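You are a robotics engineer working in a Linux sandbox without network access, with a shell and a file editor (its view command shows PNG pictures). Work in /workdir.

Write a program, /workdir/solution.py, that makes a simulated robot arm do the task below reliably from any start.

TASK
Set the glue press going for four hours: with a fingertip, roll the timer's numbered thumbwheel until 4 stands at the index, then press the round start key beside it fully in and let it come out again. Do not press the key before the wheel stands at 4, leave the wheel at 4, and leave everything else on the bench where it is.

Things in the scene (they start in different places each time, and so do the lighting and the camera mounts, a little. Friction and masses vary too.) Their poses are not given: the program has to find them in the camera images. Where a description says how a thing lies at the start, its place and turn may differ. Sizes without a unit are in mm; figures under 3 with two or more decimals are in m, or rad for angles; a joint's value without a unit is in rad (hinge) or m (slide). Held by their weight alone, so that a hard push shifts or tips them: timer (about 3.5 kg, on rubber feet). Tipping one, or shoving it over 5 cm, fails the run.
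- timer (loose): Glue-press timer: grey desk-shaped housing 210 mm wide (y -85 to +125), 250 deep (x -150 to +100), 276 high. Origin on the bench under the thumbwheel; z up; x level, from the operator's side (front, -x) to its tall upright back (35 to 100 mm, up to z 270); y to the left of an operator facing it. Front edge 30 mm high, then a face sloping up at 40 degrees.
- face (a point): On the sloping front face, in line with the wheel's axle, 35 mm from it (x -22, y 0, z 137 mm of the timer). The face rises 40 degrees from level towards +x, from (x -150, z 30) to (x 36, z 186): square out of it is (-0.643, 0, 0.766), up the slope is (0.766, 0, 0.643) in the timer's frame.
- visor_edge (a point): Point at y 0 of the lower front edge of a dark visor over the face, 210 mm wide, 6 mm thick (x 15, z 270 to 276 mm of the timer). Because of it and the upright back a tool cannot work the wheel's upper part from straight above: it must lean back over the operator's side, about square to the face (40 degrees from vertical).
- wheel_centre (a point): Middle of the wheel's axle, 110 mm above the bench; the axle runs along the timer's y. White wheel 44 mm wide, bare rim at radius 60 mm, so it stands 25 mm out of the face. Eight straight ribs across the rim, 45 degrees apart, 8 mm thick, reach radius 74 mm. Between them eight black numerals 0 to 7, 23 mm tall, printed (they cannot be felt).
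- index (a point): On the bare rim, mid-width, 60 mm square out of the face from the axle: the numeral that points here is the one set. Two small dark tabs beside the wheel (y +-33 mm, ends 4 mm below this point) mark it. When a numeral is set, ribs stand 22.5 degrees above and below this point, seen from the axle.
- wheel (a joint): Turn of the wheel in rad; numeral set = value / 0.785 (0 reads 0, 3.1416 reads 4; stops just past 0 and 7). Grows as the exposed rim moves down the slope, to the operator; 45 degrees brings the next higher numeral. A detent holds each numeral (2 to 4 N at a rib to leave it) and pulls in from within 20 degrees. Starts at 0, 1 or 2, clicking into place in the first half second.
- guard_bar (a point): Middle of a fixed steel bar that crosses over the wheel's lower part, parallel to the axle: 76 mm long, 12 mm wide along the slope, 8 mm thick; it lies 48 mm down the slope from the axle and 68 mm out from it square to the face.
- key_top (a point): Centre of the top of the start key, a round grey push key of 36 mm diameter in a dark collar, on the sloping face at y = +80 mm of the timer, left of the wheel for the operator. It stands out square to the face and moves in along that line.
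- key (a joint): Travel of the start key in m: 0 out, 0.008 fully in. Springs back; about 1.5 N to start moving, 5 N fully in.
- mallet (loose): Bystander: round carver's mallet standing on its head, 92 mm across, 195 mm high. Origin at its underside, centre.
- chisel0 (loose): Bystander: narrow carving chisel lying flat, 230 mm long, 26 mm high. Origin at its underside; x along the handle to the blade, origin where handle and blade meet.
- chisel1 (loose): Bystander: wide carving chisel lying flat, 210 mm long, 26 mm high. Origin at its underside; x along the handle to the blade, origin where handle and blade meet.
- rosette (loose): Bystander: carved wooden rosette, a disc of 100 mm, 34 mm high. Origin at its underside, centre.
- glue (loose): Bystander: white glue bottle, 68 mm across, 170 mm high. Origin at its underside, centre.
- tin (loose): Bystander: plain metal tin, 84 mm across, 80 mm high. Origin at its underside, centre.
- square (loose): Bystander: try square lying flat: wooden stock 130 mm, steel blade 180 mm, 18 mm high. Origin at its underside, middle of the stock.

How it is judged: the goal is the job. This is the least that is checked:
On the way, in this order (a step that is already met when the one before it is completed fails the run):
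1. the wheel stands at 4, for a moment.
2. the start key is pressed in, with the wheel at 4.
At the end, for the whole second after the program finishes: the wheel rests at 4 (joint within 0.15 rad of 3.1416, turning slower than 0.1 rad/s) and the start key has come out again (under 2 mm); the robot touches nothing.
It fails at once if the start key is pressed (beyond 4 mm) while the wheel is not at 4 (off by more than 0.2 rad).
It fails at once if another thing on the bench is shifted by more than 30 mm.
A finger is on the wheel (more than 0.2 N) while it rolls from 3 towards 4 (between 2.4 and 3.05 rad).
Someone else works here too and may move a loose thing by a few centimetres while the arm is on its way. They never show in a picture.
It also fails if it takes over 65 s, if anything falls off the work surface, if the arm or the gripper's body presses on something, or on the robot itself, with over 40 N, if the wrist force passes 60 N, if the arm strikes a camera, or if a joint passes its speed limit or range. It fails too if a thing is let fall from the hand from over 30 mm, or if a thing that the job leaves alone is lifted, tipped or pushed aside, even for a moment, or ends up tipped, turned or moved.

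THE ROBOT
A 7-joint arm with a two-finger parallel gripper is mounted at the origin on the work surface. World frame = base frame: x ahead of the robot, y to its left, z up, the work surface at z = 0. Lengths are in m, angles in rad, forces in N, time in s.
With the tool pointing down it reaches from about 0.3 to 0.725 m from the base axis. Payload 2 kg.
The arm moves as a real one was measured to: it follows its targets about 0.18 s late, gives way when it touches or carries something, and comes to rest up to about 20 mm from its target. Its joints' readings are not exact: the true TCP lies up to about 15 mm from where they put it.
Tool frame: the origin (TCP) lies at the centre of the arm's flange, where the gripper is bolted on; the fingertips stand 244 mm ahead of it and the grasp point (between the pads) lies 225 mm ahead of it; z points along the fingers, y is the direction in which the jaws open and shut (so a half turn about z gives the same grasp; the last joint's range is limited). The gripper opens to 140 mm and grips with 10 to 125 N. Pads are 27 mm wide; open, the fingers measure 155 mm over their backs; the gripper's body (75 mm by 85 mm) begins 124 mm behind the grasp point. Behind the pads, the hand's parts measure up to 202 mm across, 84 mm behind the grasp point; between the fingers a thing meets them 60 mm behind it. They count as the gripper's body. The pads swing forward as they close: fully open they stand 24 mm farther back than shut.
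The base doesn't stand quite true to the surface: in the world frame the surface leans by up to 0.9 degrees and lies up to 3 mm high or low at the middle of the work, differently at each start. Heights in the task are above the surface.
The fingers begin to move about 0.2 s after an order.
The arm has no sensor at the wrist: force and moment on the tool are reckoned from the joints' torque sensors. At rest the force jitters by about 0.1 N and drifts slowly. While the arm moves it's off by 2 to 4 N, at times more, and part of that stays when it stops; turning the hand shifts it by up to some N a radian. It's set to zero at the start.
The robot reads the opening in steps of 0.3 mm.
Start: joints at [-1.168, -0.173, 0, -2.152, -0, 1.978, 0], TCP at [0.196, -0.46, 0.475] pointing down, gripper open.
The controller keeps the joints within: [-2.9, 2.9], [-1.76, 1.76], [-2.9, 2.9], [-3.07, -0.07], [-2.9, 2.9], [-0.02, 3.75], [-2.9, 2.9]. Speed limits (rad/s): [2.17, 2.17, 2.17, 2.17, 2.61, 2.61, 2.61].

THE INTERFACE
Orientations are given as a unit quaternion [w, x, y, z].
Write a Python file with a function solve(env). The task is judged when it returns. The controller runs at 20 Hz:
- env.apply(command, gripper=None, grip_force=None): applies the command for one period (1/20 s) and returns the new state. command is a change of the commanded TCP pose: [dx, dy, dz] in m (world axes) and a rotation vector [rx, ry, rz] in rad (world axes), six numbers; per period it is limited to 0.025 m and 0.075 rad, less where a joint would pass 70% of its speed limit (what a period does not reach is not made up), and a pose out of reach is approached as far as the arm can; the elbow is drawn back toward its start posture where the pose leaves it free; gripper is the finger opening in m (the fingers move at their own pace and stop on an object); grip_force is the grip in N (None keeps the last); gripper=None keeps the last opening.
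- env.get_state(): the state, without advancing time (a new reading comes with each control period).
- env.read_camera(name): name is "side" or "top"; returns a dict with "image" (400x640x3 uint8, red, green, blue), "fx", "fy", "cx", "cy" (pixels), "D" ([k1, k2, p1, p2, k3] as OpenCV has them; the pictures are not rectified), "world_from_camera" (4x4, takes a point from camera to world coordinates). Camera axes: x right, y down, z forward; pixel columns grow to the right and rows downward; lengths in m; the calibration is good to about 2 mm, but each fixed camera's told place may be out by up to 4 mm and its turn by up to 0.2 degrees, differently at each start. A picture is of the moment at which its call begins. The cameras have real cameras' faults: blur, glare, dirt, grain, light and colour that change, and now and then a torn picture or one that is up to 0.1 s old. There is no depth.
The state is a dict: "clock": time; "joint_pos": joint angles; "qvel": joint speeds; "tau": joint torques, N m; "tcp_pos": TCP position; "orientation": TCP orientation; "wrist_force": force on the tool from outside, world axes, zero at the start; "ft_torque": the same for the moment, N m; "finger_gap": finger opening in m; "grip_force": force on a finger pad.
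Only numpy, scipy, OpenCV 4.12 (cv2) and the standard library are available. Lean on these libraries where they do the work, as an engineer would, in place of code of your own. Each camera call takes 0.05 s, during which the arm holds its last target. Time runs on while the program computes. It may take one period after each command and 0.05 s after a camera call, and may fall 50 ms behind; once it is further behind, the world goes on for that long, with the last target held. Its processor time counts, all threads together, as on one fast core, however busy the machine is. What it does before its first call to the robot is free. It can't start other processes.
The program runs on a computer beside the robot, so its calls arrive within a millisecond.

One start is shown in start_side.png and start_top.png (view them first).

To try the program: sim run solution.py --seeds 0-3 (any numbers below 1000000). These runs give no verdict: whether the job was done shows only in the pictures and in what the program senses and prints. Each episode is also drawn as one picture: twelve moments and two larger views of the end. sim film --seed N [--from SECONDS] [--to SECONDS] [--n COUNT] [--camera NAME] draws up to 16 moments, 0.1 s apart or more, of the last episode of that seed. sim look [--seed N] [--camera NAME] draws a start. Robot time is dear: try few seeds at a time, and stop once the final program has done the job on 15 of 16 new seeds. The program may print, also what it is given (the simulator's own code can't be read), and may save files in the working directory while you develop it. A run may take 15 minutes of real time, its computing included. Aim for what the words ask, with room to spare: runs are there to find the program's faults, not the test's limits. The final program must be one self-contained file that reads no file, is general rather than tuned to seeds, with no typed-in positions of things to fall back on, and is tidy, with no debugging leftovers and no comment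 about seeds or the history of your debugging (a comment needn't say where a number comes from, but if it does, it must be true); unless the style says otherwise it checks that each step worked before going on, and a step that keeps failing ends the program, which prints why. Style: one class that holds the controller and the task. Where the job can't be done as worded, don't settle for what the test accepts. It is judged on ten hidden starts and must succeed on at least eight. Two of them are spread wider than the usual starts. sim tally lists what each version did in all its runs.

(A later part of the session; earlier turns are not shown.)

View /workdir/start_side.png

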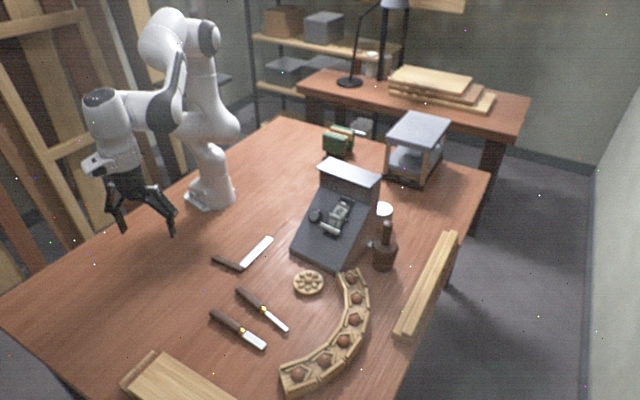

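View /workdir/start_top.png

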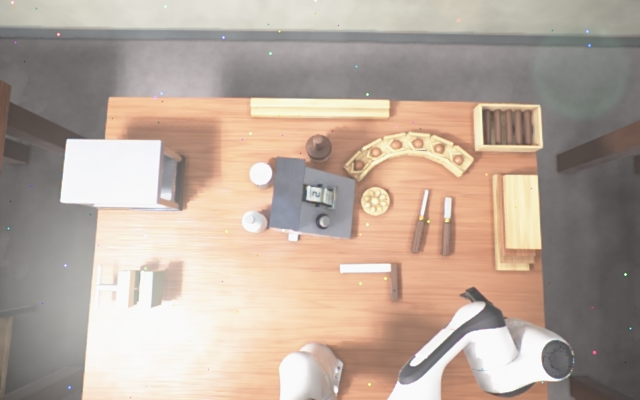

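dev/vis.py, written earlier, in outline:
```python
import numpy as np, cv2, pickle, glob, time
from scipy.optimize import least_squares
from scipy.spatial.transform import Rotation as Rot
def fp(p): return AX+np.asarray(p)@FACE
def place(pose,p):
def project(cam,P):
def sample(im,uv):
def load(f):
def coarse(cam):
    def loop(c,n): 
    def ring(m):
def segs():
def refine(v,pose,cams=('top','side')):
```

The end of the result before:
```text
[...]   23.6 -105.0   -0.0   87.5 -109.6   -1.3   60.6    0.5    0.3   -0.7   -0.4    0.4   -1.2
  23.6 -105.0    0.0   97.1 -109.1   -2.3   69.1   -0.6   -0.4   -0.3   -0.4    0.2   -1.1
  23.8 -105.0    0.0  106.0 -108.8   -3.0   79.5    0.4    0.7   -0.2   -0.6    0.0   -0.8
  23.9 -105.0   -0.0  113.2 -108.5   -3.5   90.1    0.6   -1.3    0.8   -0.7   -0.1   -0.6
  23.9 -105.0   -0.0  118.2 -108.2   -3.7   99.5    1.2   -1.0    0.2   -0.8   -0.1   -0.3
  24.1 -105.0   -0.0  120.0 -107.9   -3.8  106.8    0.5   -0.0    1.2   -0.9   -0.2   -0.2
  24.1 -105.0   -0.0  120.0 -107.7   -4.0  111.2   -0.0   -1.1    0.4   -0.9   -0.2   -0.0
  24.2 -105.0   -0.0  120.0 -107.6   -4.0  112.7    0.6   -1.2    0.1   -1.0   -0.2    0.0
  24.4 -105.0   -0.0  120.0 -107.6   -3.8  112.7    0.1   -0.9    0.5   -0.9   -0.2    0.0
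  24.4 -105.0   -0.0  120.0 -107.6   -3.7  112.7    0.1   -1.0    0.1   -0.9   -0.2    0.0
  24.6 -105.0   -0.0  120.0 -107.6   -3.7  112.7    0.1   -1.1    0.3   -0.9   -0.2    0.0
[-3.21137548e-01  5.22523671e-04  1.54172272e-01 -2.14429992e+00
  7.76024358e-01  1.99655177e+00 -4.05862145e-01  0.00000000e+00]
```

```bash
cd /workdir; cat > dev/v1.py <<'E'
from vis import *
x,l,p=pickle.load(open('/workdir/data/e1.pkl','rb'))
rows=[]
for c in ('top','side'):
    r=[]
    for v in p:
        o=(project(v[c],place(x[:4],fp([-.04,0,.1])))-70).astype(int)
        r.append(cv2.resize(v[c]['image'][o[1]:o[1]+140,o[0]:o[0]+140,::-1].astype('uint8'),None,fx=3.5,fy=3.5,interpolation=cv2.INTER_CUBIC))
    rows+=[np.hstack(r[:3]),np.hstack(r[3:])]
cv2.imwrite('pics/z.png',np.vstack(rows))
E
python3 dev/v1.py
```

View /workdir/pics/z.png

View /workdir/pics/film_17_2.png

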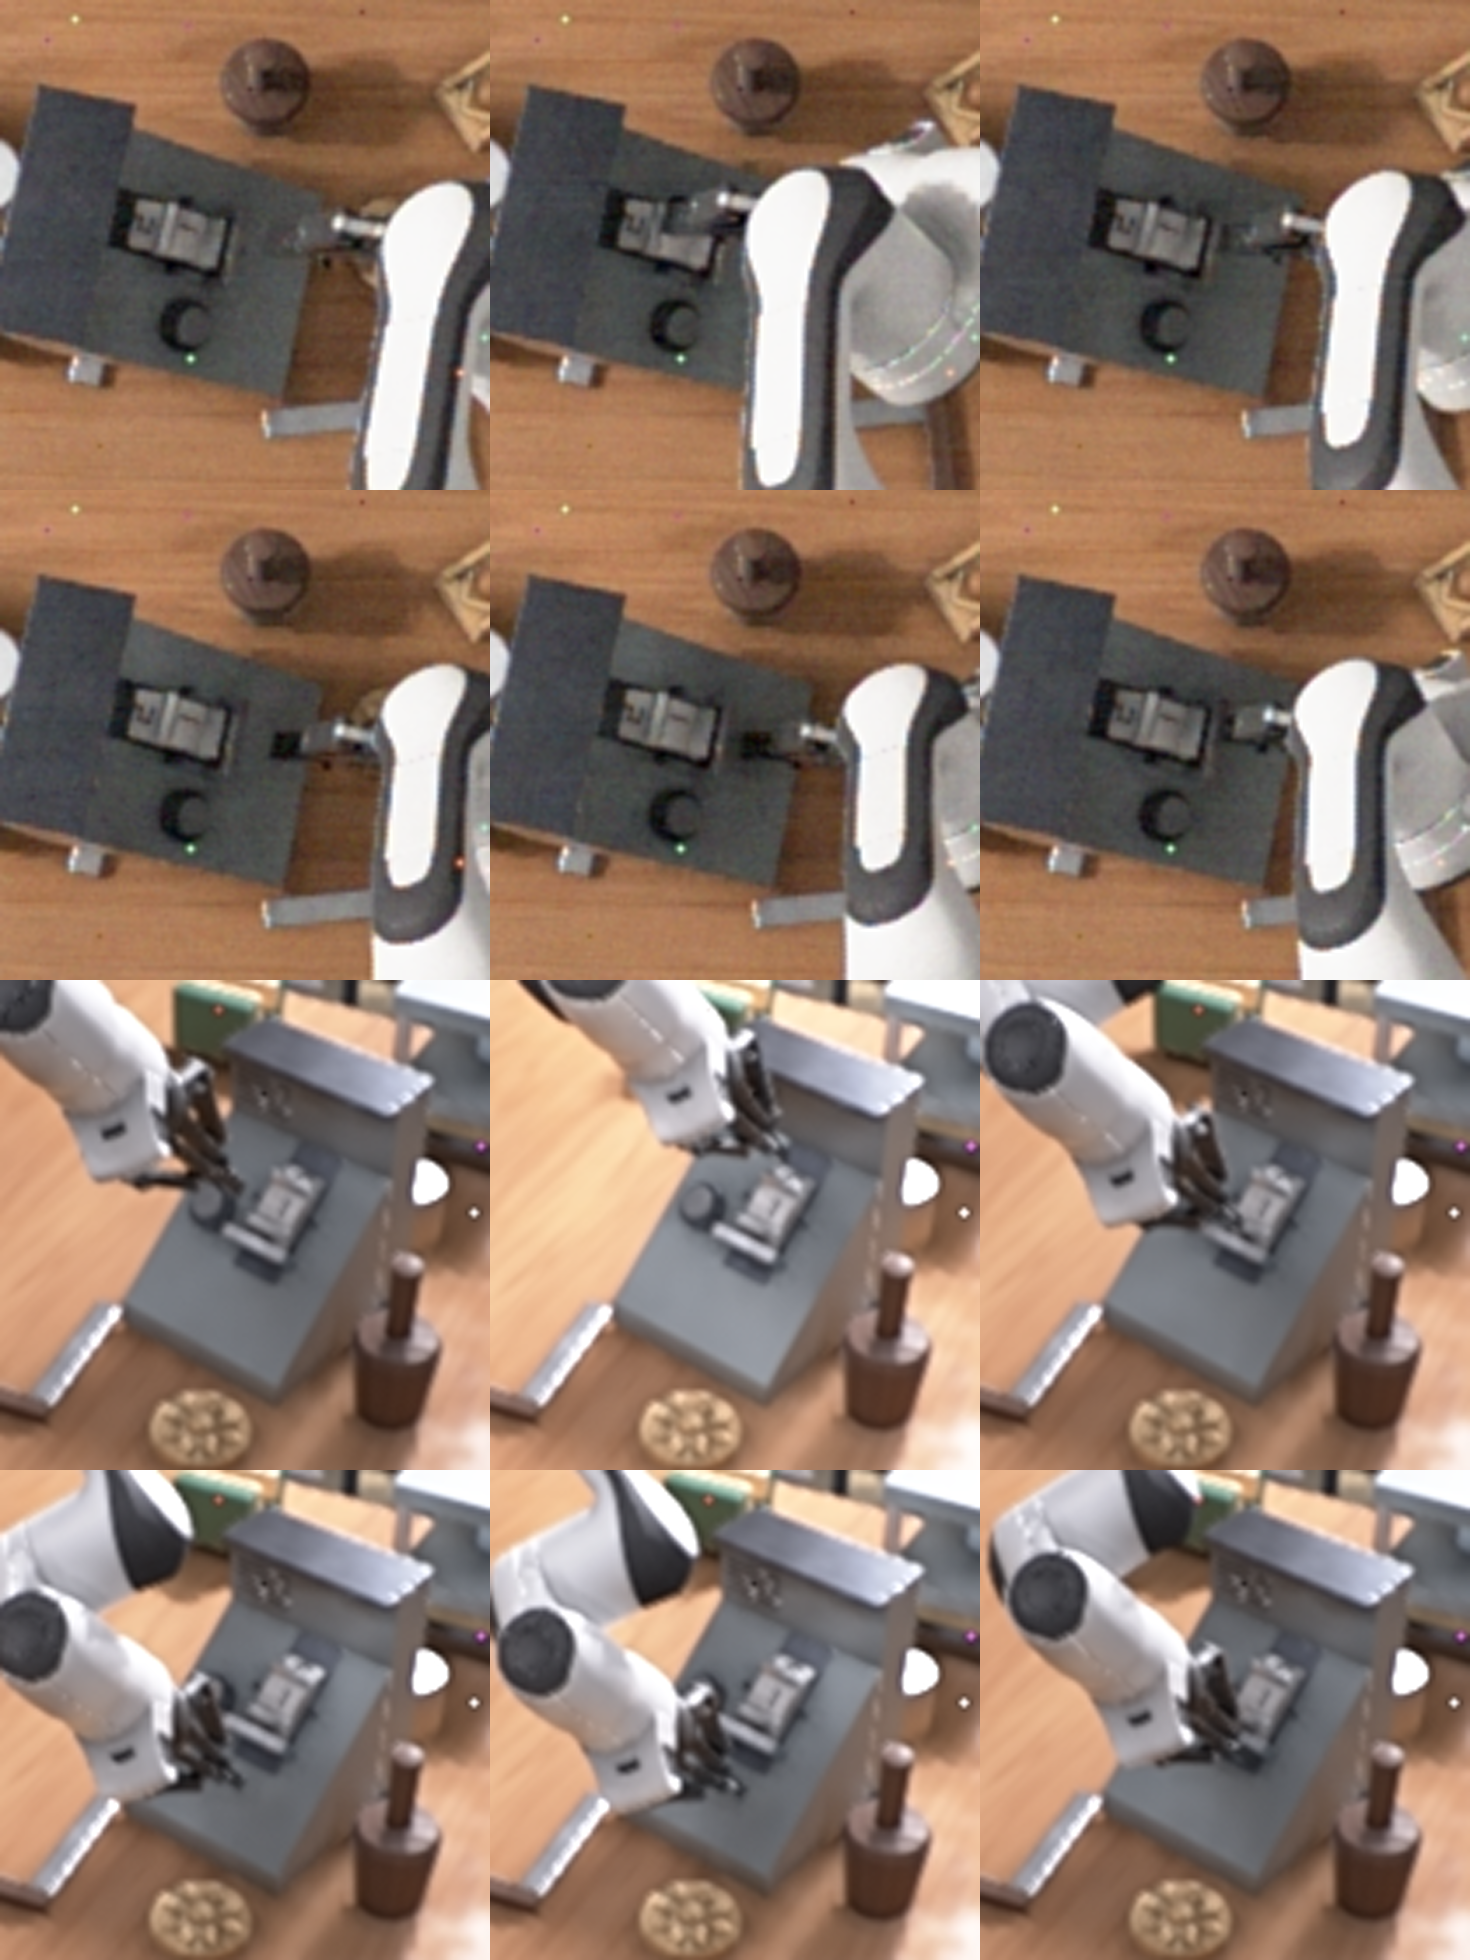

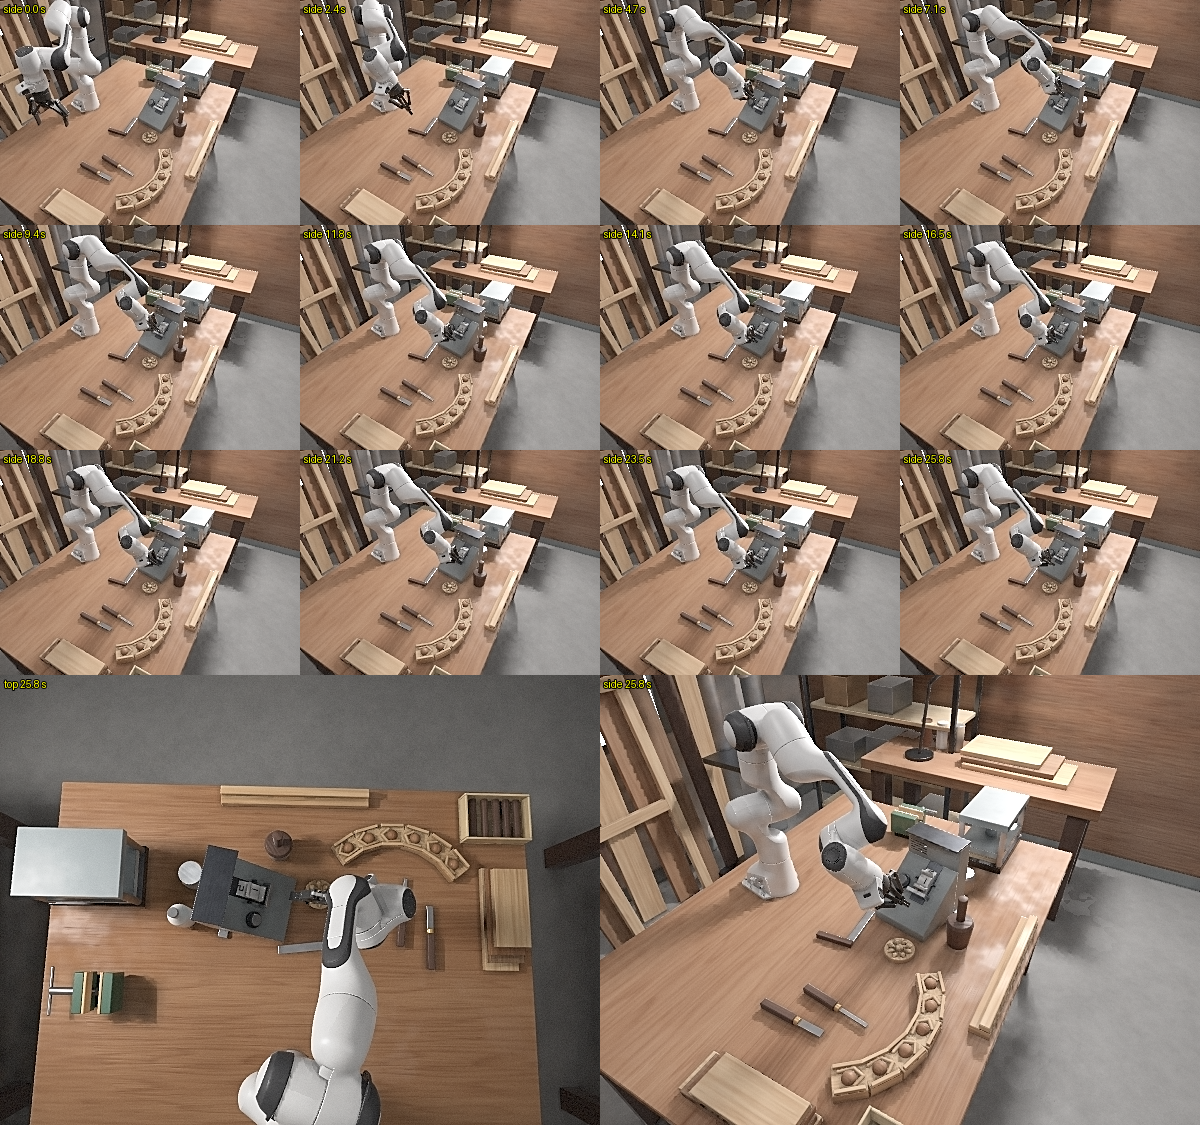

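```bash
cd /workdir; cat > solution.py <<'E'
"""Set the glue-press timer to 4 and press its start key.

The timer is found by fitting its edges in both cameras. Three touches with the shut
fingers then measure the arm's position error. The wheel is rolled one rib at a time and
its numeral is read after every stroke; the key is pressed only once 4 has been read.

Frames: the timer's pose is (x, y, z, yaw) in the world. "Face coordinates" are
(up the slope, to the operator's left, out of the face), from the middle of the axle.
"""
from collections import deque

import cv2
import numpy as np
from numpy.lib.stride_tricks import sliding_window_view
from scipy.optimize import least_squares
from scipy.spatial.transform import Rotation

# The timer (m, rad)
SLOPE = np.radians(40)
FACE_AXES = np.array([[np.cos(SLOPE), 0, np.sin(SLOPE)],
                      [0, 1, 0],
                      [-np.sin(SLOPE), 0, np.cos(SLOPE)]])
AXLE = np.array([0, 0, 0.110])
FRONT, BACK, RIGHT, LEFT = -0.150, 0.100, -0.085, 0.125
FRONT_HEIGHT, VISOR_FRONT, HEIGHT = 0.030, 0.015, 0.276
FACE_OUT, RIM_RADIUS, NUMERAL_PITCH = 0.035, 0.060, np.pi / 4
BAR_UP, BAR_HALF_WIDTH, BAR_HALF_LENGTH = -0.048, 0.006, 0.038
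KEY_TOP = np.array([-0.027, 0.080, 0.056])  # face coordinates
KEY_TRAVEL = 0.008
WANTED = 4

# The numerals are seven-segment figures; the bars' ends are (across, along) the rim in mm.
BARS = {"a": ((-6, -10), (6, -10)), "b": ((6, -10), (6, 0)), "c": ((6, 0), (6, 10)),
        "d": ((-6, 10), (6, 10)), "e": ((-6, 0), (-6, 10)), "f": ((-6, -10), (-6, 0)),
        "g": ((-6, 0), (6, 0))}
NUMERALS = ["abcdef", "bc", "abged", "abgcd", "fgbc", "afgcd", "afgecd", "abc"]

# The robot (m, s, N)
PERIOD, LAG_PERIODS = 0.05, 4
TIP = np.array([0, 0, 0.244])
TIP_HALF_THICKNESS, TIP_HALF_WIDTH = 0.010, 0.0135
LINKS = [(0, 0.333, 0), (0, 0, -1), (0, 0.316, 1), (0.0825, 0, 1),
         (-0.0825, 0.384, -1), (0, 0, 1), (0.088, 0, 1)]  # modified DH: a, d, alpha / 90 deg
WRIST_REACH = 0.675
TOUCH_FORCE, KEY_FORCE, FORCE_LIMIT = 4.0, 9.0, 18.0
TIME_LIMIT = 65.0

# Fingertip waypoints in face coordinates
LOOK_FROM = np.array([[-0.075, 0, 0.115], [-0.160, 0.030, 0.170]])
ABOVE_RIB = np.array([0.052, 0, 0.092])
BEHIND_RIB = np.array([0.052, 0, 0.057])
STROKE = np.array([[0.036, 0, 0.057], [0.016, 0, 0.0605], [-0.006, 0, 0.0605]])
CLEAR_OUT = 0.095

CAMERAS = ("top", "side")


class TaskFailed(Exception):
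    """A step could not be completed; the message says why."""


class TimerSetter:
    """The arm's controller, the vision and the task."""

    def __init__(self, env):
        self.env = env
        self.edges = self.make_edges()
        self.state = env.get_state()
        self.sent_position = np.array(self.state["tcp_pos"])
        self.sent_rotation = self.rotation()
        self.goal = self.tip()                  # where the fingertip should be, world
        self.past_goals = deque([self.goal] * LAG_PERIODS, maxlen=LAG_PERIODS)
        self.trim = np.zeros(3)                 # added to the goal against friction and sag
        self.arm_error = np.zeros(3)            # reported minus true fingertip position
        self.pose = None                        # the timer's
        self.pixel_shift = np.zeros((len(CAMERAS), 2))  # each camera's calibration error

    # ------------------------------------------------------------------ geometry

    @staticmethod
    def place(pose, points):
        """Timer coordinates to world coordinates."""
        c, s = np.cos(pose[3]), np.sin(pose[3])
        return np.asarray(points) @ np.array([[c, s, 0], [-s, c, 0], [0, 0, 1]]) + pose[:3]

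    @staticmethod
    def from_face(points):
        """Face coordinates to timer coordinates."""
        return AXLE + np.asarray(points) @ FACE_AXES

    def axes(self):
        """The face's axes in the world, as rows."""
        return self.place(np.r_[0, 0, 0, self.pose[3]], FACE_AXES)

    def to_arm(self, point):
        """Face coordinates to world coordinates as the arm reports them."""
        return self.place(self.pose, self.from_face(point)) + self.arm_error

    def rotation(self):
        return Rotation.from_quat(np.roll(self.state["orientation"], -1))

    def tip(self):
        return self.state["tcp_pos"] + self.rotation().apply(TIP)

    def tip_on_face(self):
        return self.axes() @ (self.tip() - self.to_arm([0, 0, 0]))

    def force_on_face(self):
        return self.axes() @ self.state["wrist_force"]

    def arm_spheres(self):
        """Centres and radii of spheres that cover the arm and the hand."""
        frame, joints = np.eye(4), []
        for (a, d, quarter), angle in zip(LINKS, self.state["joint_pos"]):
            link = np.eye(4)
            link[:3, :3] = Rotation.from_euler("XZ", [quarter * np.pi / 2, angle]).as_matrix()
            link[:3, 3] = [a, 0, 0] + d * link[:3, 2]
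            frame = frame @ link
            joints.append(frame[:3, 3])
        knuckles = self.state["tcp_pos"] + self.rotation().apply(0.55 * TIP)
        chain = np.c_[joints[1:5] + [joints[6], self.state["tcp_pos"], knuckles, self.tip()],
                      [0.09, 0.09, 0.09, 0.08, 0.07, 0.055, 0.06, 0.02]]
        spheres = np.linspace(chain[:-1], chain[1:], 8).reshape(-1, 4)
        return spheres[:, :3], spheres[:, 3]

    # -------------------------------------------------------------------- vision

    def take_views(self):
        """The median of three pictures from each camera, with its calibration."""
        shots = [[self.env.read_camera(name) for name in CAMERAS] for _ in range(3)]
        views = []
        for frames in zip(*shots):
            a, b, c = (frame["image"] for frame in frames)
            median = np.maximum(np.minimum(a, b), np.minimum(np.maximum(a, b), c))
            views.append({**frames[0], "image": median.astype(np.float32)})
        return views

    @staticmethod
    def project(view, points):
        """World points (..., 3) to pixels (..., 2)."""
        to_camera = np.linalg.inv(view["world_from_camera"])
        matrix = np.array([[view["fx"], 0, view["cx"]], [0, view["fy"], view["cy"]], [0, 0, 1]])
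        pixels, _ = cv2.projectPoints(points.reshape(-1, 3), cv2.Rodrigues(to_camera[:3, :3])[0],
                                      to_camera[:3, 3], matrix, np.asarray(view["D"]))
        return pixels.reshape(points.shape[:-1] + (2,))

    @staticmethod
    def sample(image, pixels):
        grid = pixels.astype(np.float32).reshape(-1, pixels.shape[-2], 2)
        values = cv2.remap(image, grid, None, cv2.INTER_LINEAR, borderMode=cv2.BORDER_REPLICATE)
        return values.reshape(pixels.shape[:-1] + image.shape[2:])

    def in_sight(self, view, points):
        """Which of the world points the arm does not hide from this camera."""
        eye = view["world_from_camera"][:3, 3]
        rays = points - eye
        rays /= np.linalg.norm(rays, axis=1, keepdims=True)
        centres, radii = self.arm_spheres()
        return (np.linalg.norm(np.cross(rays[:, None], centres - eye), axis=2) > radii).all(1)

    @staticmethod
    def outline(margin=0.0):
        """The timer's edges as seen from above, moved outward by the margin."""
        left, right, front, back = LEFT + margin, RIGHT - margin, FRONT - margin, BACK + margin
        middle = FRONT_HEIGHT - FRONT * np.tan(SLOPE)
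        return np.array([[(front, RIGHT, FRONT_HEIGHT), (front, LEFT, FRONT_HEIGHT)],
                         [(FRONT, left, FRONT_HEIGHT), (0, left, middle)],
                         [(FRONT, right, FRONT_HEIGHT), (0, right, middle)],
                         [(back, RIGHT, HEIGHT), (back, LEFT, HEIGHT)],
                         [(VISOR_FRONT, left, HEIGHT), (BACK, left, HEIGHT)],
                         [(VISOR_FRONT, right, HEIGHT), (BACK, right, HEIGHT)]])

    def make_edges(self):
        """Per camera, the edges it can see, cut into short pieces of five points each."""
        visor = np.array([[(VISOR_FRONT, RIGHT, HEIGHT), (VISOR_FRONT, LEFT, HEIGHT)]])
        top = np.concatenate([self.outline(), visor])
        side = top.copy()
        side[0, :, 2] = 0.002  # from the side, the front's lower edge is the clear one
        edges = []
        for lines in (top, side):
            pieces = []
            for start, end in lines:
                count = round(np.linalg.norm(end - start) / 0.032)
                pieces.append(np.linspace(start, end, 5 * count + 4)[2:-2].reshape(count, 5, 3))
            edges.append(np.concatenate(pieces))
        return edges

    def guess_poses(self, view):
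        """Search the top view for a grey outline on wood with a bright wheel in it."""
        image = cv2.GaussianBlur(view["image"], (0, 0), 1.5)
        warmth = (image[..., 0] - image[..., 2]) / (image.sum(2) + 30)
        brightness = np.log(image.mean(2) + 10)
        inside, outside = (np.linspace(lines[:, 0], lines[:, 1], 6)[1:-1].reshape(-1, 3)
                           for lines in (self.outline(-0.018), self.outline(0.020)))
        wheel = self.from_face([(s, y, RIM_RADIUS) for s in (-0.01, 0.01, 0.03)
                                for y in (-0.01, 0.01)])
        beside = self.from_face([(s, y, FACE_OUT) for s in (-0.03, 0, 0.03)
                                 for y in (-0.055, 0.047)])
        # The picture is laid out flat at each height, so that moving the timer is a slice.
        step, pad = 0.005, 50
        xs, ys = np.arange(0.0, 1.1, step), np.arange(-0.75, 0.75, step)
        coarse = np.stack(np.meshgrid(xs[::10], ys[::10], [0.0], indexing="ij"), -1)[:, :, 0]
        where = np.stack(np.meshgrid(np.arange(len(ys)), np.arange(len(xs))), -1) / 10

        def lay_flat(channel, points):
            flat = {z: self.sample(channel, self.sample(
                self.project(view, coarse + [0, 0, z]).astype(np.float32), where))
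                for z in set(points[:, 2])}
            return [flat[z] for z in points[:, 2]], points

        def values(layers, points, yaw):
            cells = np.rint(self.place(np.r_[0, 0, 0, yaw], points)[:, :2] / step).astype(int)
            return np.array([layer[pad + i:i - pad:2, pad + j:j - pad:2]
                             for layer, (i, j) in zip(layers, cells)])

        probes = [lay_flat(warmth, inside), lay_flat(warmth, outside),
                  lay_flat(brightness, wheel), lay_flat(brightness, beside)]
        found = []
        for yaw in np.radians(np.arange(0, 360, 6)):
            grey, wood, bright, dark = (values(*probe, yaw) for probe in probes)
            score = (np.clip((wood - grey) / 0.06, -1, 1).mean(0) - grey.std(0) / 0.1
                     + 0.5 * np.clip((bright.mean(0) - dark.mean(0)) / 0.4, -1, 1))
            i, j = np.unravel_index(score.argmax(), score.shape)
            found.append((score[i, j], xs[pad + 2 * i], ys[pad + 2 * j], 0, yaw))
        return np.array(sorted(found, reverse=True))[:6, 1:]

    def find_edges(self, view, pixels, reach):
        """Seek each edge piece along its normal: (normal, position along it, weight)."""
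        along = pixels[:, -1] - pixels[:, 0]
        normal = along[:, ::-1] * [1, -1] / np.linalg.norm(along, axis=1, keepdims=True)
        offsets = np.arange(-reach - 1, reach + 1.01, 0.25)
        probes = pixels[:, :, None] + normal[:, None, None] * offsets[:, None]
        profile = np.sqrt(self.sample(view["image"], probes) + 5).mean(1)
        rise, offsets = profile[:, 8:] - profile[:, :-8], offsets[4:-4]
        # Changes of colour count for more than changes of brightness, which shadows make too.
        strength = np.linalg.norm(rise - 0.6 * rise.mean(2, keepdims=True), axis=2)
        best = (strength * np.exp(-0.5 * (offsets / reach) ** 2)).argmax(1)
        weight = np.minimum(strength[np.arange(len(best)), best], 1)
        return normal, (pixels[:, 2] * normal).sum(1) + offsets[best], weight

    def fit_pose(self, views, guess):
        """Refine a pose on the edges: (share of edges that agree, pose, pixel shifts)."""
        edges = [pieces[self.in_sight(view, self.place(guess, pieces[:, 2]))]
                 for view, pieces in zip(views, self.edges)]
        if min(map(len, edges)) < 6:
            return 0.0, guess, self.pixel_shift
        # Height and pixel shifts are learnt at the first, unobstructed, look and then kept.
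        known = self.pose is not None
        prior = np.r_[self.pose[2] if known else 0, self.pixel_shift.ravel()]
        prior_weight = np.array([250, 0.6, 0.6, 0.6, 0.6]) * (30 if known else 1)

        def pixels(x, k, points):
            return self.project(views[k], self.place(x, points)) + x[4:].reshape(-1, 2)[k]

        def misses(x, seen):
            return np.concatenate([(pixels(x, k, edges[k][:, 2]) * normal).sum(1) - position
                                   for k, (normal, position, _) in enumerate(seen)])

        def residuals(x, seen, scale):
            miss = misses(x, seen) * np.concatenate([weight for *_, weight in seen])
            cauchy = np.sign(miss) * scale * np.sqrt(np.log1p((miss / scale) ** 2))
            return np.r_[cauchy, (np.r_[x[2], x[4:]] - prior) * prior_weight]

        x = np.r_[guess[:2], prior[0], guess[3], prior[1:]]
        for reach in (7, 4, 2.5, 2.5):
            seen = [self.find_edges(view, pixels(x, k, edges[k]), reach)
                    for k, view in enumerate(views)]
            x = least_squares(residuals, x, args=(seen, reach / 4), max_nfev=6,
                              x_scale=[0.003] * 3 + [0.02] + [1] * 4).x
        clear = np.concatenate([weight for *_, weight in seen]) > 0.15
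        return np.mean(clear & (np.abs(misses(x, seen)) < 1.0)), x[:4], x[4:].reshape(-1, 2)

    def locate(self, views):
        """Update the timer's pose; False if it cannot be made out."""
        fits = [] if self.pose is None else [self.fit_pose(views, self.pose)]
        if not fits or fits[0][0] < 0.75:
            fits += [self.fit_pose(views, guess) for guess in self.guess_poses(views[0])]
        agreement, pose, shift = max(fits, key=lambda fit: fit[0])
        if agreement < 0.6:
            return False
        if self.pose is None or self.distance_from(pose) > 0.003:
            self.pose, self.pixel_shift = pose, shift
        return True

    def distance_from(self, pose):
        """How far the working parts stand from where they would be at the given pose."""
        parts = self.from_face([[0, 0, RIM_RADIUS], KEY_TOP])
        return np.linalg.norm(self.place(pose, parts) - self.place(self.pose, parts), axis=1).max()

    @staticmethod
    def numeral_templates(blur_across, blur_along):
        """The eight numerals, dark on light, on a 1 mm grid of 29 by 29."""
        fine, templates = 5, []
        for bars in NUMERALS:
            canvas = np.ones((61 * fine, 61 * fine), np.float32)
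            for bar in bars:
                low, high = (np.array(BARS[bar]) + 30) * fine + fine // 2
                cv2.rectangle(canvas, (low - 7).tolist(), (high + 7).tolist(), 0, cv2.FILLED)
            small = cv2.resize(canvas, (61, 61), interpolation=cv2.INTER_AREA)
            templates.append(cv2.GaussianBlur(small, (0, 0), blur_across,
                                              sigmaY=blur_along)[16:45, 16:45])
        return np.array(templates)

    @staticmethod
    def normalise(patches):
        """Take out shading along and across the rim, and scale to unit length."""
        patches = patches - patches.mean(-1, keepdims=True)
        ramp = np.linspace(-1, 1, patches.shape[-1])
        patches = patches - ramp * (patches * ramp).mean((-2, -1), keepdims=True) / ramp.var()
        return patches / (np.linalg.norm(patches, axis=(-2, -1), keepdims=True) + 1e-6)

    def match_numerals(self, view, shift, angle):
        """Match the rim at an angle above the index: [numeral, shift along, shift across]."""
        arc, y = np.meshgrid(angle + np.arange(19, -20, -1) * 0.001 / RIM_RADIUS,
                             np.arange(17, -18, -1) * 0.001, indexing="ij")
        rim = np.stack([RIM_RADIUS * np.sin(arc), y, RIM_RADIUS * np.cos(arc)], -1)
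        rim = self.place(self.pose, self.from_face(rim))
        if not self.in_sight(view, rim[19, 17][None])[0]:
            return None
        pixels = self.project(view, rim) + shift
        mm_per_pixel = 1 / np.linalg.norm(pixels[[19, 20], [18, 17]] - pixels[19, 17], axis=1)
        templates = self.numeral_templates(*(0.75 * mm_per_pixel))
        windows = sliding_window_view(self.sample(view["image"], pixels).mean(2), (29, 29))
        rows = slice(6, None) if angle else slice(None)  # the visor can hide the topmost part
        return np.einsum("nij,abij->nab", self.normalise(templates[:, rows]),
                         self.normalise(windows[:, :, rows]))

    def numeral_scores(self, views):
        """Mean correlation, per setting, of the numerals in sight; None if they are hidden."""
        top = self.match_numerals(views[0], self.pixel_shift[0], 0)
        above = self.match_numerals(views[0], self.pixel_shift[0], NUMERAL_PITCH)
        side = self.match_numerals(views[1], self.pixel_shift[1], 0)
        if top is None or above is None:
            return None
        scores = (top + np.roll(above, -1, 0)).max((1, 2)) / 2
        return scores if side is None else 0.8 * scores + 0.2 * side.max((1, 2))

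    def read_numeral(self, views):
        """The numeral standing at the index, or None if that is not clear."""
        scores = self.numeral_scores(views)
        if scores is None:
            return None
        second, best = np.sort(scores)[-2:]
        return int(scores.argmax()) if best > 0.5 and best - second > 0.08 else None

    # -------------------------------------------------------------------- motion

    def step(self, goal, rotation=None, trim_axes=(1, 1, 1)):
        """One control period towards a fingertip goal, trimming out the arm's steady error."""
        rotation = self.sent_rotation if rotation is None else rotation
        axes = self.axes()
        error = axes.T @ (axes @ (self.past_goals[0] - self.tip()) * trim_axes)
        self.trim = np.clip(self.trim + 2.5 * PERIOD * error, -0.03, 0.03)
        position = goal + self.trim - rotation.apply(TIP)
        turn = (rotation * self.sent_rotation.inv()).as_rotvec()
        self.state = self.env.apply(np.r_[position - self.sent_position, turn])
        self.sent_position, self.sent_rotation, self.goal = position, rotation, goal
        self.past_goals.append(goal)

    def move(self, *waypoints, speed=0.12, tolerance=0.004):
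        """Run the fingertip through waypoints; False if it is blocked or does not arrive."""
        path = np.array([self.goal] + [self.to_arm(point) for point in waypoints])
        lengths = np.r_[0, np.cumsum(np.linalg.norm(np.diff(path, axis=0), axis=1))]
        periods = int((lengths[-1] / speed + 0.25) / PERIOD)
        start_force = self.state["wrist_force"]
        for k in range(1, periods + 30):
            done = lengths[-1] * (1 - np.cos(np.pi * min(k / periods, 1))) / 2
            self.step(np.array([np.interp(done, lengths, column) for column in path.T]))
            force = self.state["wrist_force"]
            if min(np.linalg.norm(force), np.linalg.norm(force - start_force)) > FORCE_LIMIT:
                self.let_go()
                return False
            if k >= periods and np.linalg.norm(self.tip() - self.goal) < tolerance:
                return True
        return False

    def go(self, *waypoints, **options):
        """A move through free space, which has to work."""
        if not self.move(*waypoints, **options):
            raise TaskFailed("the fingertip did not get to its waypoint")

    def let_go(self, trim=None):
        """Make the fingertip's present place its goal, so that it stops pushing."""
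        self.trim = np.zeros(3) if trim is None else trim
        self.past_goals.extend([self.tip()] * LAG_PERIODS)
        self.goal = self.tip()

    def hold(self, seconds, trim_axes=(1, 1, 1)):
        for _ in range(round(seconds / PERIOD)):
            self.step(self.goal, trim_axes=trim_axes)

    def push(self, direction, distance, force, speed=0.03):
        """Advance along a face axis until something stops the fingertip with this force.

        Returns the track as rows of (advance, resisting force), or None if nothing did.
        """
        direction = np.array(direction)
        start, heading = self.goal, direction @ self.axes()
        track, idle = [], []
        for k in range(1, int(distance / speed / PERIOD)):
            self.step(start + heading * speed * PERIOD * k, trim_axes=1 - np.abs(direction))
            reading = -self.force_on_face() @ direction
            if k <= 5:
                idle.append(reading)
            track.append((self.tip_on_face() @ direction, reading - np.mean(idle)))
            advance, resistance = np.array(track[-3:]).T
            stalled = np.ptp(advance) < 0.7 * speed * PERIOD
            if resistance[-1] > FORCE_LIMIT or (stalled and resistance.min() > force):
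                return np.array(track)
        return None

    def touch(self, direction, expected, distance, name):
        """Touch a surface and correct the arm's error along that direction.

        expected is the fingertip's face coordinate, on that axis, when it touches.
        """
        track = self.push(direction, distance, TOUCH_FORCE)
        self.let_go(self.trim)
        if track is None:
            raise TaskFailed(f"the fingertip did not meet the {name}")
        axis = np.abs(direction).argmax()
        error = self.tip_on_face()[axis] - expected
        if abs(error) > 0.028:
            raise TaskFailed(f"the {name} was felt {1000 * error:.0f} mm from where it was seen")
        self.arm_error = self.arm_error + error * self.axes()[axis]

    def tool_rotation(self):
        """Fingers square to the face and thin along the slope, leant sideways if reach needs it."""
        up, left, out = self.axes()
        square = Rotation.from_matrix(np.c_[-left, -up, -out])
        shoulder = np.array([0, 0, LINKS[0][1]])

        def stretch(rotation):
            finger = rotation.apply([0, 0, 1])
            reaches = []
            for point in (LOOK_FROM[0], ABOVE_RIB, [-0.1, -0.08, 0.06]):
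                wrist = self.to_arm(point) - (TIP[2] + 0.107) * finger - shoulder
                across = np.linalg.norm(np.cross(wrist, finger)) - LINKS[6][0]
                reaches.append(np.hypot(wrist @ finger, across))
            return max(reaches)

        choices = [Rotation.from_rotvec(up * np.radians(lean)) * square
                   for lean in sorted(range(-24, 25, 3), key=abs)]
        return min(choices, key=lambda rotation: max(stretch(rotation), WRIST_REACH))

    def travel(self, point):
        """A long move in the open that also turns the hand to suit the timer."""
        start, end, first = self.goal, self.to_arm(point), self.sent_rotation
        turn = (self.tool_rotation() * first.inv()).as_rotvec()
        seconds = 0.4 + max(np.linalg.norm(end - start) / 0.28, np.linalg.norm(turn) / 0.7)
        for phase in np.linspace(0, np.pi, int(seconds / PERIOD))[1:]:
            done = (1 - np.cos(phase)) / 2
            self.step(start + done * (end - start), Rotation.from_rotvec(done * turn) * first,
                      trim_axes=(0, 0, 0))
        self.hold(0.2, trim_axes=(0, 0, 0))

    # ---------------------------------------------------------------------- task

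    def find_timer(self):
        for _ in range(4):
            if self.locate(self.take_views()):
                return
        raise TaskFailed("the timer cannot be made out in the pictures")

    def approach(self):
        """Bring the hand before the face, following the timer if it is moved meanwhile."""
        for _ in range(4):
            pose = self.pose
            self.travel([-0.060, 0, 0.190])
            self.find_timer()
            if self.distance_from(pose) < 0.010:
                return
        raise TaskFailed("the timer keeps moving")

    def inspect(self):
        """Stand back, find the timer again and return the numeral at the index."""
        for stand in LOOK_FROM:
            self.go(stand, speed=0.15, tolerance=0.012)
            for _ in range(3):
                views = self.take_views()
                numeral = self.read_numeral(views) if self.locate(views) else None
                if numeral is not None:
                    return numeral
        raise TaskFailed("no numeral can be read at the index")

    def calibrate(self):
        """Touch the face, the guard bar's lower side and its right-hand end."""
        low = 0.054
        self.go([-0.105, 0, 0.100], [-0.105, 0, 0.062])
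        self.touch([0, 0, -1], FACE_OUT, 0.070, "face")
        self.go([-0.105, 0, low], [-0.092, 0, low], speed=0.06)
        self.touch([1, 0, 0], BAR_UP - BAR_HALF_WIDTH - TIP_HALF_THICKNESS, 0.080, "guard bar")
        self.go([-0.085, 0, low], [-0.085, -0.078, low], [BAR_UP, -0.078, low], speed=0.10)
        self.touch([0, 1, 0], -BAR_HALF_LENGTH - TIP_HALF_WIDTH, 0.075, "guard bar's end")
        self.go([BAR_UP, -0.064, low], [BAR_UP, -0.064, CLEAR_OUT], tolerance=0.012)

    def prepare(self):
        """Calibrate against a timer that stood still meanwhile; returns the numeral set."""
        for _ in range(2):
            pose, trouble = self.pose, "the timer moved while it was being touched"
            try:
                self.calibrate()
            except TaskFailed as failure:
                trouble, pose = str(failure), None
                self.back_off()
            numeral = self.inspect()
            if pose is not None and self.distance_from(pose) < 0.006:
                return numeral
            self.arm_error = np.zeros(3)
        raise TaskFailed(trouble)

    def back_off(self):
        """Lift the fingertip straight out of the face, clear of everything on it."""
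        up, left, out = self.tip_on_face()
        return self.move([up, left, max(out, CLEAR_OUT)], speed=0.08, tolerance=0.010)

    def stroke(self, deeper):
        """Reach in behind the rib above the index and draw it down past the index."""
        sink = np.array([0, 0, deeper])
        self.go([0, 0, CLEAR_OUT + 0.005], ABOVE_RIB, speed=0.15)
        if self.move(BEHIND_RIB - sink, speed=0.06, tolerance=0.002):
            self.move(*(STROKE - sink), speed=0.04, tolerance=0.003)
        if not self.back_off():
            raise TaskFailed("the fingertip did not come clear of the wheel")

    def set_wheel(self, numeral):
        misses = 0
        while numeral != WANTED:
            if numeral > WANTED:
                raise TaskFailed(f"the wheel stands at {numeral}, past {WANTED}")
            if misses == 3:
                raise TaskFailed(f"the wheel does not move on from {numeral}")
            if self.state["clock"] > TIME_LIMIT - 12:
                raise TaskFailed(f"out of time with the wheel at {numeral}")
            self.stroke(deeper=0.002 * misses)
            before, numeral = numeral, self.inspect()
            misses = misses + 1 if numeral <= before else 0
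            print(f"stroke: {before} -> {numeral}")

    def press_key(self):
        """Push the key to its stop and let it out again."""
        above = KEY_TOP + [0, 0, 0.018]
        for _ in range(2):
            self.go([*KEY_TOP[:2], CLEAR_OUT], above, speed=0.10, tolerance=0.002)
            track = self.push([0, 0, -1], 0.060, KEY_FORCE, speed=0.02)
            self.hold(0.3, trim_axes=(0, 0, 0))
            depth = KEY_TOP[2] - self.tip_on_face()[2]
            self.let_go(self.trim)
            if not self.back_off():
                raise TaskFailed("the fingertip did not come clear of the key")
            print(f"key: pressed {1000 * depth:.1f} mm in")
            if track is not None and abs(depth - KEY_TRAVEL) < 0.003:
                return
        raise TaskFailed("the key did not go fully in")

    def run(self):
        self.state = self.env.apply(np.zeros(6), gripper=0.0, grip_force=60)
        self.find_timer()
        self.approach()
        if self.state["finger_gap"] > 0.003:
            raise TaskFailed("the fingers did not shut")
        self.set_wheel(self.prepare())
        self.press_key()
        numeral = self.inspect()
        if numeral != WANTED:
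            raise TaskFailed(f"the wheel stands at {numeral} after the key was pressed")


def solve(env):
    setter = TimerSetter(env)
    try:
        setter.run()
        print(f"done: the wheel stands at {WANTED} and the key has been pressed")
    except TaskFailed as failure:
        print(f"stopped: {failure}")
        if setter.pose is not None:
            setter.back_off()
E
cat > dev/off.py <<'E'
import sys; sys.path.insert(0,'/workdir')
from solution import *
import pickle,glob,time
np.set_printoptions(suppress=True,precision=3,linewidth=200)
class Env:
    def __init__(s,d): s.d=d; s.i={'top':1,'side':1}
    def get_state(s): return s.d['state']
    def read_camera(s,n): s.i[n]+=1; return s.d[n][s.i[n]%5]
for f in sorted(glob.glob('data/g_*.pkl')):
    t=TimerSetter(Env(pickle.load(open(f,'rb')))); v=t.take_views(); t0=time.process_time(); g=t.guess_poses(v[0]); t1=time.process_time()
    q=[t.fit_pose(v,a)[0] for a in g]; t2=time.process_time(); t.locate(v)
    bad=[t.fit_pose(v,t.pose+d)[0] for d in ([.04,0,0,0],[0,.04,0,0],[-.04,0,0,0],[0,-.04,0,0])]
    print(t.pose,np.array(q),np.array(bad),t.numeral_scores(v),t.read_numeral(v),round(t1-t0,2),round(t2-t1,2))
E
python3 dev/off.py
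```

```text
[0.51  0.128 0.001 1.263] [0.91  0.859 0.821 0.846 0.833 0.846] [0.679 0.859 0.872 0.872] [0.719 0.566 0.961 0.819 0.654 0.716 0.694 0.624] 2 0.08 0.75
[ 0.445  0.265 -0.002  2.195] [0.91  0.923 0.923 0.462 0.91  0.5  ] [0.628 0.577 0.91  0.91 ] [0.433 0.927 0.564 0.625 0.604 0.563 0.385 0.763] 1 0.08 1.04
[ 0.584  0.02  -0.003  1.593] [0.923 0.923 0.91  0.923 0.449 0.923] [0.628 0.923 0.564 0.859] [0.953 0.401 0.765 0.719 0.538 0.555 0.87  0.558] 0 0.07 0.69
[ 0.566  0.153 -0.001  1.394] [0.974 0.987 0.974 0.974 0.474 0.949] [0.641 0.987 0.551 0.974] [0.482 0.946 0.683 0.71  0.642 0.626 0.443 0.798] 1 0.14 1.05
[ 0.512  0.075 -0.001  1.632] [0.923 0.923 0.923 0.923 0.321 0.936] [0.513 0.449 0.59  0.897] [0.958 0.443 0.842 0.768 0.644 0.645 0.895 0.589] None 0.12 1.16
[ 0.589  0.056 -0.001  0.982] [0.897 0.897 0.897 0.897 0.885 0.474] [0.705 0.897 0.91  0.923] [0.512 0.926 0.677 0.701 0.648 0.665 0.485 0.823] 1 0.07 0.69
[0.524 0.16  0.    1.585] [0.949 0.962 0.949 0.962 0.949 0.462] [0.692 0.962 0.615 0.897] [0.767 0.567 0.968 0.82  0.642 0.72  0.751 0.636] 2 0.07 0.7
[0.577 0.076 0.    1.383] [0.936 0.91  0.91  0.949 0.538 0.91 ] [0.679 0.936 0.641 0.513] [0.759 0.584 0.949 0.837 0.635 0.68  0.747 0.646] 2 0.07 0.71
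[0.562 0.136 0.    1.718] [0.821 0.808 0.821 0.436 0.808 0.449] [0.474 0.667 0.449 0.833] [0.338 0.675 0.596 0.473 0.385 0.381 0.313 0.506] None 0.07 0.71
[ 0.536  0.214 -0.001  1.746] [0.821 0.795 0.821 0.833 0.41  0.846] [0.564 0.5   0.436 0.41 ] [0.755 0.573 0.952 0.815 0.63  0.677 0.728 0.633] 2 0.07 0.71
[ 0.615 -0.001  0.001  1.398] [0.949 0.949 0.949 0.295 0.949 0.295] [0.564 0.962 0.551 0.923] [0.409 0.945 0.617 0.656 0.618 0.585 0.357 0.781] 1 0.07 0.71
[ 0.498  0.173 -0.001  1.616] [0.897 0.91  0.91  0.897 0.462 0.436] [0.59  0.526 0.603 0.91 ] [0.955 0.48  0.834 0.784 0.612 0.657 0.892 0.628] None 0.07 0.71
[0.492 0.149 0.    1.693] [0.936 0.936 0.949 0.923 0.41  0.949] [0.692 0.538 0.526 0.615] [0.933 0.514 0.866 0.795 0.672 0.702 0.888 0.645] None 0.07 0.7
[0.557 0.181 0.001 1.583] [0.923 0.872 0.897 0.923 0.449 0.949] [0.59  0.436 0.577 0.577] [0.509 0.923 0.691 0.715 0.677 0.692 0.477 0.822] 1 0.07 0.69
[0.512 0.005 0.    1.96 ] [0.897 0.91  0.91  0.91  0.91  0.41 ] [0.59  0.5   0.577 0.641] [0.48  0.893 0.648 0.672 0.63  0.649 0.445 0.828] None 0.07 0.69
[ 0.531  0.015 -0.003  1.312] [0.872 0.885 0.872 0.872 0.91  0.346] [0.487 0.885 0.615 0.846] [0.461 0.95  0.668 0.692 0.64  0.619 0.408 0.817] 1 0.07 0.7
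```

```bash
cd /workdir; python3 - <<'E'
s=open('solution.py').read()
a=s.index("        fits = [] if self.pose is None"); b=s.index("    def distance_from")
s=s[:a]+'''        fits = [] if self.pose is None else [self.fit_pose(views, self.pose)]
        if not fits or fits[0][0] < 0.8:
            for guess in self.guess_poses(views[0]):
                if not any(agreement > 0.75 and np.allclose(guess, pose, 0, [0.03] * 3 + [0.35])
                           for agreement, pose, _ in fits):
                    fits.append(self.fit_pose(views, guess))
        agreement, pose, shift = max(fits, key=lambda fit: fit[0])
        if agreement < 0.62:
            return False
        if self.pose is None or self.distance_from(pose) > 0.003:
            self.pose, self.pixel_shift = pose, shift
        return True

'''+s[b:]
s=s.replace("if best > 0.5 and best - second > 0.08 else None","if best > 0.72 and 1 - second > 1.25 * (1 - best) else None")
open('solution.py','w').write(s)
E
cat > dev/tail.py <<'E'

# ---- dev instrumentation
import pickle, time
np.set_printoptions(suppress=True,precision=3,linewidth=200)
_T=TimerSetter
class TimerSetter(_T):
    def __init__(s,env): s.log=[]; s.views=[]; s.tag=''; super().__init__(env); LAST.append(s)
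    def step(s,*a,**k):
        super().step(*a,**k)
        s.log.append(np.r_[s.state['clock'],s.axes()@(s.goal-s.to_arm([0,0,0]))*1e3,s.tip_on_face()*1e3,s.force_on_face(),s.axes()@s.trim*1e3])
    def locate(s,v):
        s.fits=[]; r=super().locate(v)
        s.views.append(([{**a,'image':a['image'].astype('uint8')} for a in v],s.pose,s.pixel_shift,s.state))
        sc=s.numeral_scores(v) if r else None
        print('%.1f'%s.state['clock'],r,s.pose,np.array(s.fits),None if sc is None else (int(sc.argmax()),np.sort(sc)[-2:])); return r
    def fit_pose(s,*a): r=super().fit_pose(*a); s.fits.append(r[0]); return r
    def calibrate(s):
        super().calibrate(); print('%.1f arm_error'%s.state['clock'],s.axes()@s.arm_error*1e3,'q',s.state['joint_pos'],'lean %.0f'%np.degrees(np.arcsin(s.sent_rotation.apply([0,0,1])@s.axes()[1])))
LAST=[]
_solve=solve
def solve(env):
    try: _solve(env)
    finally:
        s=LAST[-1]; n='/workdir/data/r_%d_%d.pkl'%(s.views[0][1][0]*1e3,s.views[0][1][1]*1e3); print(n)
        pickle.dump((np.array(s.log),s.views),open(n,'wb'))
E
cat > dev/run.sh <<'E'
cd /workdir; cat solution.py dev/tail.py > dev/inst.py; sim run dev/inst.py --seeds $1
E
cat > dev/log.py <<'E'
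import pickle,sys
l,v=pickle.load(open(sys.argv[1],'rb'))
for r in l[(l[:,0]>=float(sys.argv[2]))&(l[:,0]<=float(sys.argv[3]))][::int(sys.argv[4])]: print('%6.2f'%r[0],' '.join('%6.1f'%a for a in r[1:]))
E
bash dev/run.sh 0-1
```

```text
seed 0: ran (40.62 s, 0.57 s of it while the program computed)
  peaks (forces smoothed over 0.04 s; joint_speed as a share of its limit): {'wrist_N': 17.14, 'joint_speed': 0.3}
  printed:
    0.1 True [0.51  0.128 0.001 1.263] [0.859] (2, array([0.82 , 0.962]))
    2.9 True [0.51  0.128 0.001 1.263] [0.842] (2, array([0.821, 0.962]))
    12.7 arm_error [-1.391  4.836  3.159] q [-0.34   0.021  0.009 -2.303  0.855  2.117 -0.571] lean 0
    13.5 True [0.51  0.128 0.001 1.263] [0.829] (2, array([0.82 , 0.959]))
    20.8 True [0.51  0.128 0.001 1.263] [0.817] (3, array([0.825, 0.95 ]))
    stroke: 2 -> 3
    28.1 True [0.51  0.128 0.001 1.263] [0.831] (4, array([0.854, 0.947]))
    stroke: 3 -> 4
    key: pressed 4.9 mm in
    key: pressed 5.0 mm in
    39.0 True [0.51  0.128 0.001 1.263] [0.859] (4, array([0.856, 0.949]))
    done: the wheel stands at 4 and the key has been pressed
    /workdir/data/r_510_128.pkl
seed 1: ran (48.82 s, 0.67 s of it while the program computed)
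  peaks (forces smoothed over 0.04 s; joint_speed as a share of its limit): {'wrist_N': 11.71, 'joint_speed': 0.32}
  printed:
    0.1 True [ 0.445  0.264 -0.002  2.195] [0.91  0.462 0.513] (1, array([0.759, 0.925]))
    4.0 True [ 0.445  0.264 -0.002  2.195] [0.982] (1, array([0.727, 0.926]))
    13.3 arm_error [-5.217  7.783  4.651] q [-0.121  0.48   0.211 -1.63   0.505  1.704 -0.718] lean 0
    14.1 True [ 0.445  0.264 -0.002  2.195] [0.962] (1, array([0.731, 0.927]))
    20.7 True [ 0.445  0.264 -0.002  2.195] [0.96] (2, array([0.772, 0.951]))
    stroke: 1 -> 2
    29.9 True [ 0.445  0.264 -0.002  2.195] [0.96] (3, array([0.798, 0.95 ]))
    stroke: 2 -> 3
    39.1 True [ 0.445  0.264 -0.002  2.195] [0.98] (4, array([0.826, 0.936]))
    stroke: 3 -> 4
    key: pressed 3.7 mm in
    stopped: the fingertip did not get to its waypoint
    /workdir/data/r_445_264.pkl
seed 0 drawn, picture: /workdir/pics/film_19_0.png
seed 1 drawn, picture: /workdir/pics/film_19_1.png
2 run
```

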